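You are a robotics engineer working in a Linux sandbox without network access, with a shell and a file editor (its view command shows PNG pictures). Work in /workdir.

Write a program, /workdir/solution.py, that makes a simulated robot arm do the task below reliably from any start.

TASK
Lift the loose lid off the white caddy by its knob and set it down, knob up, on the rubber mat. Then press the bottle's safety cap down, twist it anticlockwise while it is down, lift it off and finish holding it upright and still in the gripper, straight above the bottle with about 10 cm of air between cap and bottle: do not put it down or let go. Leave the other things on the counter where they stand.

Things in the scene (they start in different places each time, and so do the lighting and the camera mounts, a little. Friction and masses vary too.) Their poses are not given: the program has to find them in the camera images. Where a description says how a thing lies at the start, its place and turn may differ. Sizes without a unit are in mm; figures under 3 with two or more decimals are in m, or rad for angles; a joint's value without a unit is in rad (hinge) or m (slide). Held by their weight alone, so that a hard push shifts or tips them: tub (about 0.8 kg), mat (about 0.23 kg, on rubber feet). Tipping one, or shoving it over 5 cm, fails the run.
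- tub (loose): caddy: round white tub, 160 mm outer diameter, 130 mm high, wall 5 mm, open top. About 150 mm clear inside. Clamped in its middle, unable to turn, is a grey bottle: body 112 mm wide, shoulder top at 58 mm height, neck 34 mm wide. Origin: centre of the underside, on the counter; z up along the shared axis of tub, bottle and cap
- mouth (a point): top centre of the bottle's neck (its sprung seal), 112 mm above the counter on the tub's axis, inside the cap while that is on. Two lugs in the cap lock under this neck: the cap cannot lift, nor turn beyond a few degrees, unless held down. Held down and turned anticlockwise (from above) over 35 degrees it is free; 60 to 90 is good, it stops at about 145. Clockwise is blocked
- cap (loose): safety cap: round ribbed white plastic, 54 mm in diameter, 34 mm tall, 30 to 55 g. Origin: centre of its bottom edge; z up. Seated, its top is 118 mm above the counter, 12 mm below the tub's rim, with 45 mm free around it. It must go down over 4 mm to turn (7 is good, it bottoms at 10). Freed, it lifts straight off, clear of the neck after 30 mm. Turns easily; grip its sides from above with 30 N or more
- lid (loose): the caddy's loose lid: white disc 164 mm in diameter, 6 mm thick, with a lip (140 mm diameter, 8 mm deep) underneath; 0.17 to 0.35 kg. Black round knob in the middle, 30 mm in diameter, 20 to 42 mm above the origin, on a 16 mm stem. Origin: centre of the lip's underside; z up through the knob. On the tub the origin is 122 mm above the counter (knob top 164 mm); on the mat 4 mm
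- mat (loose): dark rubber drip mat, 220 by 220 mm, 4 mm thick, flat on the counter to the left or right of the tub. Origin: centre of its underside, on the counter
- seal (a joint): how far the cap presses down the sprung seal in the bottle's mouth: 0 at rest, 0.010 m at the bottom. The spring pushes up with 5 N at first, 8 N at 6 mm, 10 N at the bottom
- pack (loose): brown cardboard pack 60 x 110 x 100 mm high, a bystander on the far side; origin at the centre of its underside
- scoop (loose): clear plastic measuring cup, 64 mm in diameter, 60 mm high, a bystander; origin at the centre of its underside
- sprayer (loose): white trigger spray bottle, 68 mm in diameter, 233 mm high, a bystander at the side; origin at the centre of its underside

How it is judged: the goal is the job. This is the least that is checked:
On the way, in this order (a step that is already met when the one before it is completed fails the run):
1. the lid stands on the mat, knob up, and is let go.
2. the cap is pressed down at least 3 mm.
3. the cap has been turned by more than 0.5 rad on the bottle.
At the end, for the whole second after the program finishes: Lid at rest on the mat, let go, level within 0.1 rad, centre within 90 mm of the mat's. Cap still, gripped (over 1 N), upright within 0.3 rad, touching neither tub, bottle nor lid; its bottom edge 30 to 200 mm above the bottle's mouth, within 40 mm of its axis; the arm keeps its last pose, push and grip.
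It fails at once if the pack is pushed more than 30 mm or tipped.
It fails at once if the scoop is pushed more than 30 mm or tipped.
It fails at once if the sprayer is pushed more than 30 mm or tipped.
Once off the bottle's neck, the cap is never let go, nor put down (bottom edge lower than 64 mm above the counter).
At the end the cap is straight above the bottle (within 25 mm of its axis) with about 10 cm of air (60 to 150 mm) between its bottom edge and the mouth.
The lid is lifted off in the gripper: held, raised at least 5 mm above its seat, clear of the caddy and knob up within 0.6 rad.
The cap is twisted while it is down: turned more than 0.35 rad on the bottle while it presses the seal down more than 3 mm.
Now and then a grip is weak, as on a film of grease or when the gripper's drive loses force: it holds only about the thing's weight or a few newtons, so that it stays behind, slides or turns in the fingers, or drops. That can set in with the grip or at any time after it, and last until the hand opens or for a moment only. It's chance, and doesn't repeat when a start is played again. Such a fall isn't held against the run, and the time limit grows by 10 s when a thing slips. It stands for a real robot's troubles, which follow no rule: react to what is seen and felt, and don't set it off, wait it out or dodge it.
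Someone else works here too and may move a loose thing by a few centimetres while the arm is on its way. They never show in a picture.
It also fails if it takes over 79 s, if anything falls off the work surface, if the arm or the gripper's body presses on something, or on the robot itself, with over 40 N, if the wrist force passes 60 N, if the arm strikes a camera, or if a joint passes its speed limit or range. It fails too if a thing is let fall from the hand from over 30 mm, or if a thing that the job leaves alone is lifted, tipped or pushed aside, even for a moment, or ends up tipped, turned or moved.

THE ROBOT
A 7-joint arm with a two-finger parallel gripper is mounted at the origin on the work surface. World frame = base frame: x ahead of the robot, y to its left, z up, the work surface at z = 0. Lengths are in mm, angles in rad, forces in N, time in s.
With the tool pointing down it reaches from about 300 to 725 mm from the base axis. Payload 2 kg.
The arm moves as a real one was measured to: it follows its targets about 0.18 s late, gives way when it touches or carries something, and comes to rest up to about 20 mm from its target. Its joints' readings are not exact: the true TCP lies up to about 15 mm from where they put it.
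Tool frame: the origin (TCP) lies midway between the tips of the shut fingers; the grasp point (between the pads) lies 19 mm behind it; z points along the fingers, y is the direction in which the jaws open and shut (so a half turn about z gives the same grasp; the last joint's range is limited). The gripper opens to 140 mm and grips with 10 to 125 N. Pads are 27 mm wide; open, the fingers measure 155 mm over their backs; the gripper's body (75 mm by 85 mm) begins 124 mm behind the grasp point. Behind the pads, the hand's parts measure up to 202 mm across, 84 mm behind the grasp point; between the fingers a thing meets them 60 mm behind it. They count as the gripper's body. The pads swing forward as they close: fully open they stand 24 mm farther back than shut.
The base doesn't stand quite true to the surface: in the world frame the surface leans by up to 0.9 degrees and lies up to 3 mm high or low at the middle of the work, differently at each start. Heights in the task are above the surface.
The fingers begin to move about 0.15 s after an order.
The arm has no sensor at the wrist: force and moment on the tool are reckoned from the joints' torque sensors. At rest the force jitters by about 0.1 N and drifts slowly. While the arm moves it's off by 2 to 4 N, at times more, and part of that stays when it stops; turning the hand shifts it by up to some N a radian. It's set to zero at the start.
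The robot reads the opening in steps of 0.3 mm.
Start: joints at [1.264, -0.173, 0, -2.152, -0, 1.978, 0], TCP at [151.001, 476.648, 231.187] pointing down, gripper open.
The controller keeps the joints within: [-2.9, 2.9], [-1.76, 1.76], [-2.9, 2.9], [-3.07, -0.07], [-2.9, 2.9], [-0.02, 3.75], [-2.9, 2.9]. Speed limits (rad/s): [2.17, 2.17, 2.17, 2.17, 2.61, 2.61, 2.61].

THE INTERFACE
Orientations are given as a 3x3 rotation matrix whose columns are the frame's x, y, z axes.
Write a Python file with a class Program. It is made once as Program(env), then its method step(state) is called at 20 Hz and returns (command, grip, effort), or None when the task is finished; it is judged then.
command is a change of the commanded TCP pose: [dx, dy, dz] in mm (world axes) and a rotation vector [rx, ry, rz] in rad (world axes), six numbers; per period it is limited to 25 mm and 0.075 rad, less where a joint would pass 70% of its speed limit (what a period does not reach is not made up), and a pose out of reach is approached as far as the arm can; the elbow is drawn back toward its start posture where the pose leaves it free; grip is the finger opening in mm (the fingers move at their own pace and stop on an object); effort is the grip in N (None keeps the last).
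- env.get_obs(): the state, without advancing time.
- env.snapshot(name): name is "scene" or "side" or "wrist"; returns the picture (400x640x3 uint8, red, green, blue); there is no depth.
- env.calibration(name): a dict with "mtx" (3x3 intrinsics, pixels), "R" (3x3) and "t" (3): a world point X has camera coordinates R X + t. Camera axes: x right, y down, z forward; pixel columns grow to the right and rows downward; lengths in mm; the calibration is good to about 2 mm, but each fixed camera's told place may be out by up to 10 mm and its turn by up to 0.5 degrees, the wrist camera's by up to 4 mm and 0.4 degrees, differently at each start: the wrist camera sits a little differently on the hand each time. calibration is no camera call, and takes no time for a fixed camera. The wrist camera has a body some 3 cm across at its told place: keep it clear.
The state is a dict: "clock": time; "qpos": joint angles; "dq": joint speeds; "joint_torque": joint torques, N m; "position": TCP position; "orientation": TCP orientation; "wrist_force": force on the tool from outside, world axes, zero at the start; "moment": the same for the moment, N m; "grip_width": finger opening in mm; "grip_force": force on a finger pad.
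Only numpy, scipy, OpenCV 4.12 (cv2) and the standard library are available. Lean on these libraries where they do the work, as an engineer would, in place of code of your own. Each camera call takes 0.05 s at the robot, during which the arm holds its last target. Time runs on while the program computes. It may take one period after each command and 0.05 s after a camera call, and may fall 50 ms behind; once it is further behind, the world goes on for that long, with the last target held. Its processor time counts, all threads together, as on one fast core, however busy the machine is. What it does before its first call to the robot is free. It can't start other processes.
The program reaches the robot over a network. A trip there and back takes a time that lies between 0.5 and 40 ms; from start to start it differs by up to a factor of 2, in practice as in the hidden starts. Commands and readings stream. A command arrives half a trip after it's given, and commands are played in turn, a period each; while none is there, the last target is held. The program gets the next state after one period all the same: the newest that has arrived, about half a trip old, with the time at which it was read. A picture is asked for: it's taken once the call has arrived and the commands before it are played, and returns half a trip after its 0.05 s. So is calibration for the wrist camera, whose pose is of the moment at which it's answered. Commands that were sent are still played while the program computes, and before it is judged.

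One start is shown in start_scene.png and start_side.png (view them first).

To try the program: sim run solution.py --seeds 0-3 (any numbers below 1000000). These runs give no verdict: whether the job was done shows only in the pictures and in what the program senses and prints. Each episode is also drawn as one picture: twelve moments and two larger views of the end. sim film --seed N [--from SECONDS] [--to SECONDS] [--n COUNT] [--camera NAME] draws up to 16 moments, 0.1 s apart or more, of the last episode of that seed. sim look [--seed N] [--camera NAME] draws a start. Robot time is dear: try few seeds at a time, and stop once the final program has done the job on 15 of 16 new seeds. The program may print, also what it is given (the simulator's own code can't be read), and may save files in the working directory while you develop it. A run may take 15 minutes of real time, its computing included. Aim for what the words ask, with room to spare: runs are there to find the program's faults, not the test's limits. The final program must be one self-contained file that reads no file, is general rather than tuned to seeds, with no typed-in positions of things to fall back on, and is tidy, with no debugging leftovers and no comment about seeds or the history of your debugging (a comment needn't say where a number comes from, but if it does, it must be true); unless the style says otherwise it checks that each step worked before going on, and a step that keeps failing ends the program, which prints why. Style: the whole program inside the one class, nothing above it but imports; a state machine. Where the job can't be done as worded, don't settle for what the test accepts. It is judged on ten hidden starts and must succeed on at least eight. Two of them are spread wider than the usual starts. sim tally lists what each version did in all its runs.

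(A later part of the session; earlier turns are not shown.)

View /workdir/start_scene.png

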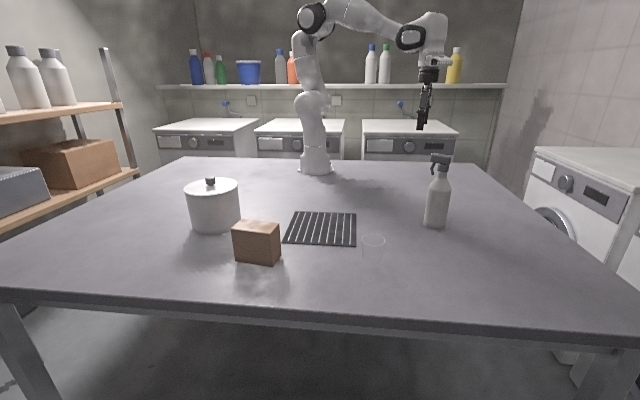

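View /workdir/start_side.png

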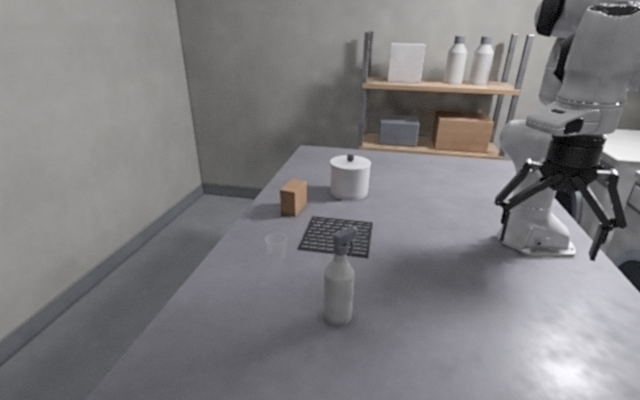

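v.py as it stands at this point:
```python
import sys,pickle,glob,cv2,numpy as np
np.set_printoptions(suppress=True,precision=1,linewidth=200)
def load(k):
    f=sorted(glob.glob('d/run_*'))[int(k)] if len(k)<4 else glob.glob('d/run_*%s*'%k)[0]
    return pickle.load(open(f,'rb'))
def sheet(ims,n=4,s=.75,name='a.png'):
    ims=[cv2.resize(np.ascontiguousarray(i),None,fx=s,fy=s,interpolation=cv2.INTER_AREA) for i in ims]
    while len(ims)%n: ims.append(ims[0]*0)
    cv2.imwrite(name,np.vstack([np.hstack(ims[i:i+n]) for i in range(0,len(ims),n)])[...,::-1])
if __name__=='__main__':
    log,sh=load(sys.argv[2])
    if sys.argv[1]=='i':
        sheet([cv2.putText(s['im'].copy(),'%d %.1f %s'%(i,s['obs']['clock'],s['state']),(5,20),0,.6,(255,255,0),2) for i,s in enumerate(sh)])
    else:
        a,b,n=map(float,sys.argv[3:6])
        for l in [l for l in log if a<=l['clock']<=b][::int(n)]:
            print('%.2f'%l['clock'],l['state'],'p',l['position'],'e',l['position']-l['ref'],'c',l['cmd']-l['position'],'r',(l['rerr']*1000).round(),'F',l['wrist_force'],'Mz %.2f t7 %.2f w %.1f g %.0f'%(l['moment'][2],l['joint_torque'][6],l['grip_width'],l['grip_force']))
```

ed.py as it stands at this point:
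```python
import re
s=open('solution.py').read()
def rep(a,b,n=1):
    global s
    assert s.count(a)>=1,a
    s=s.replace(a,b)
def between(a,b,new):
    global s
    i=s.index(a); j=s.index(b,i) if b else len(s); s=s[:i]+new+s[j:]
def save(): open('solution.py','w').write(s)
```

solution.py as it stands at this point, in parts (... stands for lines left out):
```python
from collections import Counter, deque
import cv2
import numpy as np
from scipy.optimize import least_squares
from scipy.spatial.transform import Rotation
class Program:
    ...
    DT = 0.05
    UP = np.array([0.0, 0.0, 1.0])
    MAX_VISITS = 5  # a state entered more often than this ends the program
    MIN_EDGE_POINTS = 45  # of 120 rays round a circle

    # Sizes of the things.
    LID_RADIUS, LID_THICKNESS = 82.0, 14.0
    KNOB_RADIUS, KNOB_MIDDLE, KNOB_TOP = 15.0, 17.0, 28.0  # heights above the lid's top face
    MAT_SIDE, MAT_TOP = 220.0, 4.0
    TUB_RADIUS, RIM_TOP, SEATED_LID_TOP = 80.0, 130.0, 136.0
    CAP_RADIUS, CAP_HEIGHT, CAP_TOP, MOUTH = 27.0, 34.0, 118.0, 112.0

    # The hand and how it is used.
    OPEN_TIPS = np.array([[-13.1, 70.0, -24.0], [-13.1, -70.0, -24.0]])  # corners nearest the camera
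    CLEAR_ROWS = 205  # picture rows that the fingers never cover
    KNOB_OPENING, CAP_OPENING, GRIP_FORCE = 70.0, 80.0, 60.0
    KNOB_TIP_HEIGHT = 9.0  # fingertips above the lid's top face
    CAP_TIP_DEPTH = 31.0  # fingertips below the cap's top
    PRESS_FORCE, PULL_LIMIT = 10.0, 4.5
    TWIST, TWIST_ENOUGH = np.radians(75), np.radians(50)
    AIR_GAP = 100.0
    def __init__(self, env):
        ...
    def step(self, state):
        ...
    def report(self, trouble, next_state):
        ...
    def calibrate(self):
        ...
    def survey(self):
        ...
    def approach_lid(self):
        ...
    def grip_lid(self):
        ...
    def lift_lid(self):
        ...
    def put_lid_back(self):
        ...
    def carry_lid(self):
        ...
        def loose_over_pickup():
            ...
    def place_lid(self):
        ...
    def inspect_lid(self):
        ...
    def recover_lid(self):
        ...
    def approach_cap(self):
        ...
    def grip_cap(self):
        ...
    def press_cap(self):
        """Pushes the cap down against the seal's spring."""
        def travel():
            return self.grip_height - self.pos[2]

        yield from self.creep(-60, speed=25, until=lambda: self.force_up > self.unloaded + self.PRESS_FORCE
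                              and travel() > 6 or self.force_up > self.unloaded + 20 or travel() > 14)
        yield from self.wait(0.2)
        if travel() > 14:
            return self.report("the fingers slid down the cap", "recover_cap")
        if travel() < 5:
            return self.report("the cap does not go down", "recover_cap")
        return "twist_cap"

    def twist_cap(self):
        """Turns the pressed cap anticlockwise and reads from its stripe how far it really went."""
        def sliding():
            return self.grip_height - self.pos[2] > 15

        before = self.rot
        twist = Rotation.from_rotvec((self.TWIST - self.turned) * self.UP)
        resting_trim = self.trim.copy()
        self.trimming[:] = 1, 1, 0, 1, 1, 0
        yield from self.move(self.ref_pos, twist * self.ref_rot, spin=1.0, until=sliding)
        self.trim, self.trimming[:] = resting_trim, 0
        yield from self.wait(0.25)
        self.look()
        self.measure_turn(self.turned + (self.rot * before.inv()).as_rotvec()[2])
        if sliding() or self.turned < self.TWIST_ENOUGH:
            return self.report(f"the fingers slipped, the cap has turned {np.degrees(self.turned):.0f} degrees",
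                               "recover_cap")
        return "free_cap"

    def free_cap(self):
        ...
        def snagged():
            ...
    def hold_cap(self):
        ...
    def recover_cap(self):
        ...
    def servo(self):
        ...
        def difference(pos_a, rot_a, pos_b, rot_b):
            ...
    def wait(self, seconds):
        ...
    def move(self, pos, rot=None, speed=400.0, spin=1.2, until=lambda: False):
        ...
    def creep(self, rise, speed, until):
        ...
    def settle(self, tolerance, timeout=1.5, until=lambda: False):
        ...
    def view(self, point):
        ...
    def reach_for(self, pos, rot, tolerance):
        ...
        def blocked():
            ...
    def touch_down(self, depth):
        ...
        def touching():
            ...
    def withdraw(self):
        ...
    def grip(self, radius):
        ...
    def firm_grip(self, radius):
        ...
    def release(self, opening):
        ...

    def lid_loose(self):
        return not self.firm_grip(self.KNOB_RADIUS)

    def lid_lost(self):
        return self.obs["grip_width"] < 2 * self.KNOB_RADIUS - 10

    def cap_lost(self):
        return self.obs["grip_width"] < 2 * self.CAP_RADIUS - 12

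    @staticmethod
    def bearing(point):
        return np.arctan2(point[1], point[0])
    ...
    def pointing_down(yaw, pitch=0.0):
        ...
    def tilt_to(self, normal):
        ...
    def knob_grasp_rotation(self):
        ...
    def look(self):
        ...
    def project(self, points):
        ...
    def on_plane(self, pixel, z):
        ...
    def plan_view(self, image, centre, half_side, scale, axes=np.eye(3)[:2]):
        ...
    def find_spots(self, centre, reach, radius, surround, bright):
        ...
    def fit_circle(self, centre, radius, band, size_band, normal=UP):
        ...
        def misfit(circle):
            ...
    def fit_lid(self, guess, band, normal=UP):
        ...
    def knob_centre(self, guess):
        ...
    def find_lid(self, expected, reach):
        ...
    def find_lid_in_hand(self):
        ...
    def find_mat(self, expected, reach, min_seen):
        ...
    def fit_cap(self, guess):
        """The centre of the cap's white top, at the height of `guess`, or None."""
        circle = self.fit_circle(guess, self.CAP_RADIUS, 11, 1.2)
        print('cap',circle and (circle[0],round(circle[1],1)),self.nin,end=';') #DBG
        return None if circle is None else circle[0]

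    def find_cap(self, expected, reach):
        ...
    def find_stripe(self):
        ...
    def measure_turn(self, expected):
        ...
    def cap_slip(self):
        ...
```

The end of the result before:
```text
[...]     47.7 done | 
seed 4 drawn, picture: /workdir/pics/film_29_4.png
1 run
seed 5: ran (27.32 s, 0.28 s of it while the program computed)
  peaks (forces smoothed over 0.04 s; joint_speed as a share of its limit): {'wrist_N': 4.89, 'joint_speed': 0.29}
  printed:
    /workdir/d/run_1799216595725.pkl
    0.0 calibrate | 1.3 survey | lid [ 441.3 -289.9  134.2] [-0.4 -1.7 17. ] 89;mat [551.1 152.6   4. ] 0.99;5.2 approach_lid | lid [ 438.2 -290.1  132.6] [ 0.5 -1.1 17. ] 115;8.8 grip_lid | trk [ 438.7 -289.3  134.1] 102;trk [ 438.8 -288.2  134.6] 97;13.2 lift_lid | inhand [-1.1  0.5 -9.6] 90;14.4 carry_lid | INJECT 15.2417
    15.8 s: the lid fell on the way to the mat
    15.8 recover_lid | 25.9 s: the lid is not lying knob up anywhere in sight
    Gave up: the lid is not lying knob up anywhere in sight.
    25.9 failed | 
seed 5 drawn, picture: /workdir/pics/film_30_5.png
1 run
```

```bash
cd /workdir; python3 v.py i -1; sim film --seed 5 --from 15 --to 17.2 --n 12 --camera scene
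```

View /workdir/a.png

```text
picture: /workdir/pics/part_1_5.png
```

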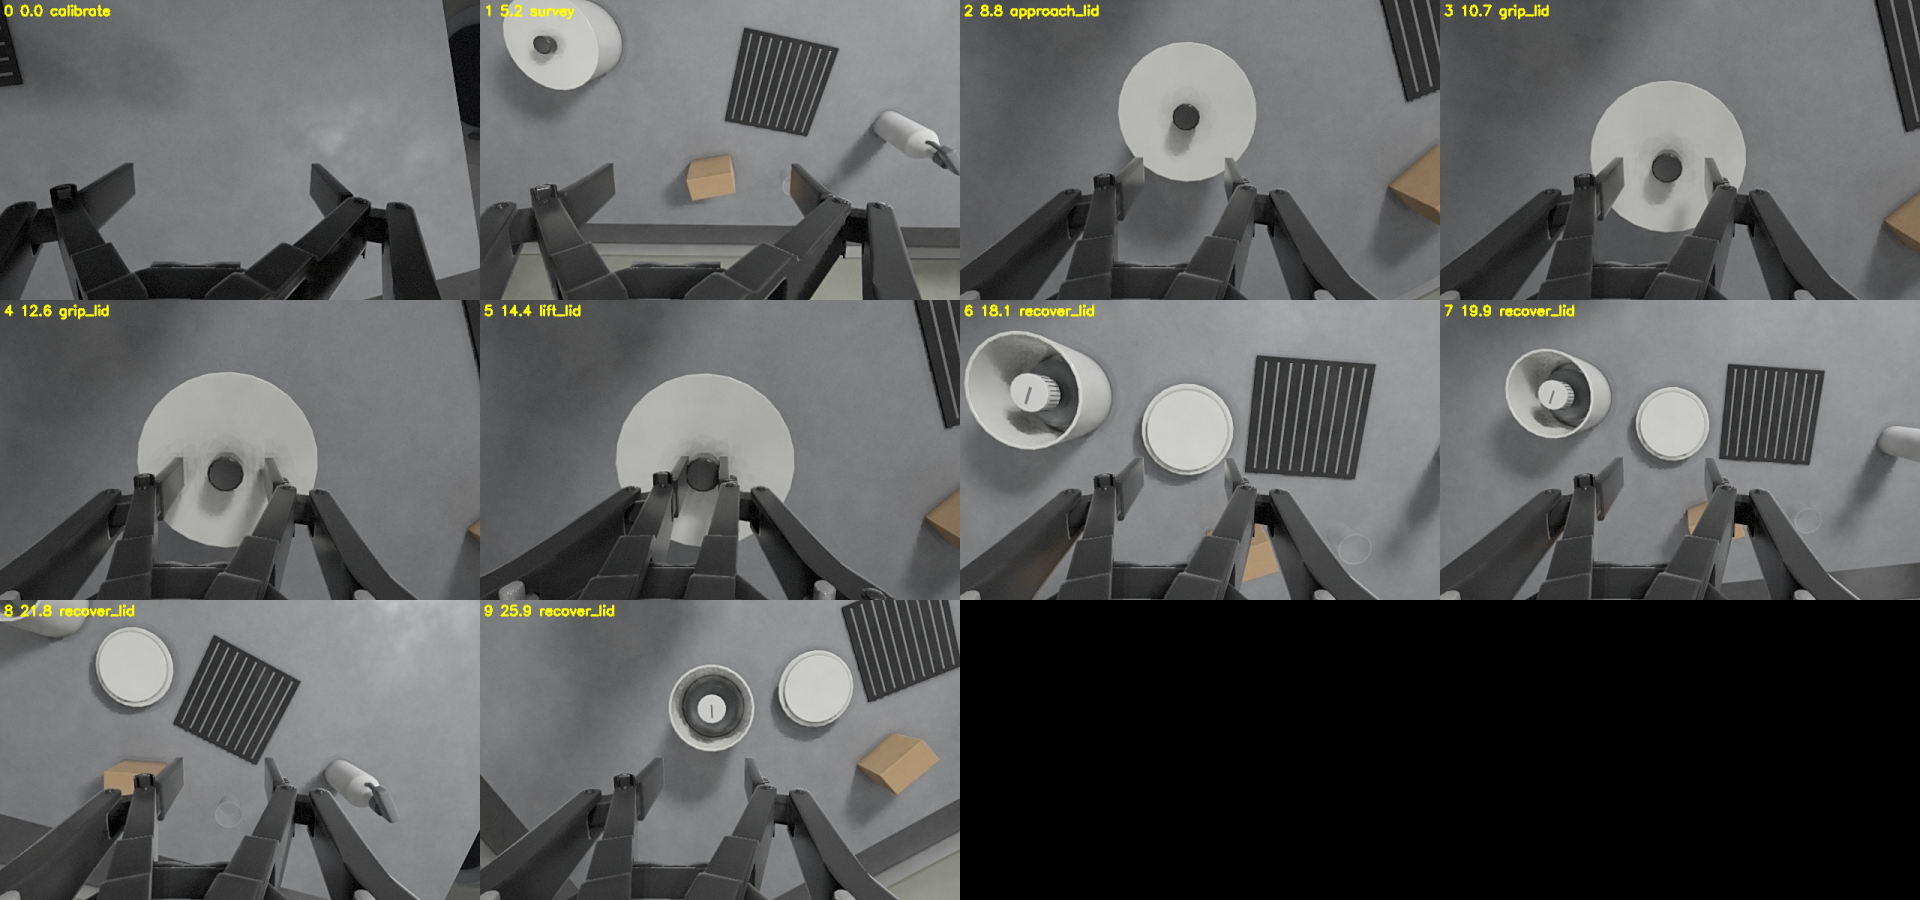

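```bash
cd /workdir; python3 - <<'E'
from ed import *
between("        def travel():","    def twist_cap",'''        def pressed():
            push = self.force_up - self.unloaded
            return push > 2 * self.PRESS_FORCE or (push > self.PRESS_FORCE and self.press_depth() > 6)

        yield from self.creep(-60, speed=25, until=lambda: pressed() or self.cap_sliding())
        yield from self.wait(0.2)
        if self.cap_sliding():
            return self.report("the fingers slip on the cap", "recover_cap")
        if self.press_depth() < 5:
            return self.report("the cap does not go down", "recover_cap")
        return "twist_cap"

''')
rep("""        def sliding():
            return self.grip_height - self.pos[2] > 15

""","")
rep("until=sliding","until=self.cap_sliding")
rep("if sliding() or","if self.cap_sliding() or")
rep("""    def cap_lost(self):""","""    def press_depth(self):
        return self.grip_height - self.pos[2]

    def cap_sliding(self):
        return not self.firm_grip(self.CAP_RADIUS) or self.press_depth() > self.SEAL_TRAVEL + 4

    def cap_lost(self):""")
rep("    CAP_RADIUS, CAP_HEIGHT, CAP_TOP, MOUTH = 27.0, 34.0, 118.0, 112.0\n","    CAP_RADIUS, CAP_HEIGHT, CAP_TOP = 27.0, 34.0, 118.0\n    MOUTH, SEAL_TRAVEL = 112.0, 10.0\n")
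rep("circle and (circle[0],round(circle[1],1))","circle and circle[0]")
save()
E
. ./inj.sh
(inj 8 twist_cap "s.rot.as_euler('ZYX')[0]-s.bearing(s.cap)>0.3" 0.4 57 > o1 &
inj 10 hold_cap "s.pos[2]>s.grip_height+110" 0.3 60 > o2 &
inj 9 hold_cap "s.pos[2]>s.grip_height+35" 0.3 60 > o3 &
inj 7 carry_lid "np.linalg.norm((s.ref_pos-s.pickup)[:2])>4" 0.3 36 > o4; wait); cat o1 o2 o3 o4 | sed 's/.*13\.[0-9] lift_lid//'
```

```text
seed 8: ran (47.13 s, 0.07 s of it while the program computed)
  peaks (forces smoothed over 0.04 s; joint_speed as a share of its limit): {'wrist_N': 20.54, 'joint_speed': 0.42}; upsets: ['mat was moved 16 mm at 14.1 s']
  printed:
    /workdir/d/run_1799216648002.pkl
    0.0 calibrate | 1.3 survey | lid [457.8 155.  136. ] [ 0.7  2.2 17. ] 118;mat [ 525.4 -316.6    4. ] 1.00;5.2 approach_lid | lid [453.3 159.4 138.9] [ 1.1  0.4 17. ] 116;7.0 grip_lid | trk [453.  159.8 140.7] 101;trk [452.7 160.7 140.9] 97;10.5 lift_lid | inhand [-0.1 -0.6 -8.7] 90;11.7 carry_lid | inhand [ 0.3 -0.1 -8.9] 91;mat [ 526.8 -300.6    6.9] 0.22;16.7 place_lid | 20.0 inspect_lid | lid [ 525.3 -305.2   22.9] [ 1.6 -0.  17. ] 120;mat [ 526.5 -304.6    6.9] 0.33;21.2 approach_cap | cap [453.8 158.5 120.9] 119;25.3 grip_cap | cap [454.1 160.5 120.9] 117;cap [452.7 161.6 120.9] 111;turned 0 exp 0 [  5.  -1. -31.];28.6 press_cap | 30.1 twist_cap | INJECT 31.2083
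    NOSTRIPE;turned 40 exp 40 None;31.7 s: the fingers slipped, the cap has turned 40 degrees
    31.7 recover_cap | 33.5 approach_cap | cap [462.8 165.9 120.9] 89;35.4 grip_cap | cap [461.9 165.8 120.9] 85;cap [460.1 166.4 120.9] 83;turned 47 exp 40 [  6.9  -5.7 -31. ];38.7 press_cap | 40.5 twist_cap | turned 74 exp 74 [  7.3  -5.4 -30.9];41.7 free_cap | slip -0.1;43.8 hold_cap | Job done.
    45.8 done | 
seed 8 drawn, picture: /workdir/pics/film_32_8.png
1 run
seed 10: ran (56.22 s, 0.07 s of it while the program computed)
  peaks (forces smoothed over 0.04 s; joint_speed as a share of its limit): {'wrist_N': 13.23, 'joint_speed': 0.45}
  printed:
    /workdir/d/run_1799216648002.pkl
    0.0 calibrate | 1.3 survey | lid [523.5  53.2 141.5] [ 2.4  0.9 17. ] 117;mat [ 467.8 -343.3    4. ] 0.96;5.2 approach_lid | lid [521.1  58.1 141.5] [ 1.1  0.2 17. ] 116;7.1 grip_lid | trk [520.   59.4 142.6] 102;trk [520.2  60.6 143.1] 96;10.6 lift_lid | 10.6 s: the lid is slipping in the fingers
    10.6 put_lid_back | 11.2 recover_lid | lid [523.2  57.2 140.7] [ 1. -0. 17.] 120;13.7 approach_lid | lid [523.5  58.7 141.2] [ 1.1 -0.  17. ] 116;14.9 grip_lid | trk [522.7  59.8 143.5] 102;trk [522.2  60.9 142.8] 91;18.1 lift_lid | inhand [ 1.3 -0.4 -8.4] 92;19.6 carry_lid | inhand [ 0.8 -0.6 -9. ] 90;mat [ 453.9 -333.6    9.5] 0.26;24.2 place_lid | 27.7 inspect_lid | lid [ 452.2 -339.7   23. ] [ 1.4 -0.1 17. ] 120;mat [ 454.6 -341.6    9.5] 0.32;28.9 approach_cap | cap [520.6  58.4 123.5] 120;32.6 grip_cap | cap [521.2  60.  123.5] 114;cap [520.1  61.7 123.5] 114;turned 0 exp 0 [  3.7   3.8 -31. ];35.9 press_cap | 37.3 twist_cap | turned 74 exp 74 [  3.8   3.6 -31. ];40.1 free_cap | slip -0.2;42.1 hold_cap | INJECT 43.4333
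    44.2 s: the cap slid out of the fingers
    44.2 recover_cap | 45.3 approach_cap | cap [512.5  60.4 123.5] 85;47.7 grip_cap | cap [508.5  62.  123.5] 118;cap [508.7  63.7 123.5] 119;turned 73 exp 74 [  5.2  -3.  -31. ];51.3 free_cap | slip -0.9;52.8 hold_cap | Job done.
    54.9 done | 
seed 10 drawn, picture: /workdir/pics/film_31_10.png
1 run
seed 9: ran (57.41 s, 0.06 s of it while the program computed)
  peaks (forces smoothed over 0.04 s; joint_speed as a share of its limit): {'wrist_N': 13.06, 'joint_speed': 0.44}; upsets: ['mat was moved 22 mm at 15.8 s']
  printed:
    /workdir/d/run_1799216647976.pkl
 | inhand [-0.8 -0.7 -9.6] 95;14.3 carry_lid | inhand [ 0.3 -1.  -9.7] 94;mat [614.4  70.8   8.3] 0.27;17.2 place_lid | 21.2 inspect_lid | lid [613.6  66.1  21.6] [ 1.3  0.  17. ] 120;mat [615.1  66.9   8.3] 0.29;22.5 approach_cap | cap [ 610.9 -213.5  122.3] 120;25.1 grip_cap | cap [ 612.5 -212.9  122.3] 111;cap [ 611.5 -211.1  122.3] 110;turned 0 exp 0 [  2.1  -3.3 -31. ];29.9 press_cap | 31.6 twist_cap | turned 74 exp 73 [  2.3  -3.5 -31. ];34.3 free_cap | slip 0.1;36.1 hold_cap | INJECT 36.9
    38.0 s: the cap slid out of the fingers
    38.0 recover_cap | 39.1 approach_cap | cap [ 612.1 -214.6  122.3] 120;41.6 grip_cap | cap [ 612.8 -214.   122.3] 112;cap [ 613.6 -212.7  122.3] 107;45.2 s: no firm grip on the cap
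    45.2 recover_cap | 46.6 approach_cap | cap [ 612.  -215.5  122.3] 120;47.8 grip_cap | cap [ 613.1 -214.9  122.3] 109;cap [ 612.2 -213.2  122.3] 112;turned 69 exp 74 [ -2.3  -3.1 -31. ];52.8 free_cap | slip -0.6;53.9 hold_cap | Job done.
    56.1 done | 
seed 9 drawn, picture: /workdir/pics/film_33_9.png
1 run
seed 7: ran (48.38 s, 0.06 s of it while the program computed)
  peaks (forces smoothed over 0.04 s; joint_speed as a share of its limit): {'wrist_N': 13.51, 'joint_speed': 0.36}
  printed:
    /workdir/d/run_1799216648013.pkl
 | inhand [ -1.    0.1 -10.8] 91;14.3 carry_lid | INJECT 14.5333
    14.7 s: the grip on the lid has weakened
    14.7 put_lid_back | 15.3 recover_lid | lid [ 531.1 -219.7  134.9] [ 0.8 -0.2 17. ] 118;17.7 approach_lid | lid [ 531.9 -218.5  135.8] [ 0.7 -0.4 17. ] 114;18.9 grip_lid | trk [ 531.5 -217.3  138.2] 105;trk [ 531.4 -216.2  137.6] 93;22.1 lift_lid | inhand [ 1.1 -0.7 -8. ] 89;23.4 carry_lid | inhand [ 1.6 -0.3 -8.2] 91;mat [577.1 170.2   3.7] 0.24;27.5 place_lid | 30.6 inspect_lid | lid [580.1 166.5  23.9] [ 0.  -0.4 17. ] 120;mat [581.4 166.5   3.7] 0.29;31.8 approach_cap | cap [ 531.4 -221.   117.7] 120;35.6 grip_cap | cap [ 532.7 -219.5  117.7] 115;cap [ 532.5 -217.8  117.7] 114;turned 0 exp 0 [  4.9   1.6 -31. ];38.8 press_cap | 40.2 twist_cap | turned 73 exp 73 [  4.9   1.5 -31. ];43.0 free_cap | slip -0.7;45.0 hold_cap | Job done.
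    47.1 done | 
seed 7 drawn, picture: /workdir/pics/film_34_7.png
1 run
```

```bash
cd /workdir; python3 v.py i 8002; sim film --seed 10 --from 43.4 --to 45 --n 8 --camera wrist
```

View /workdir/a.png

View /workdir/pics/film_31_10.png

```text
picture: /workdir/pics/part_2_10.png
```

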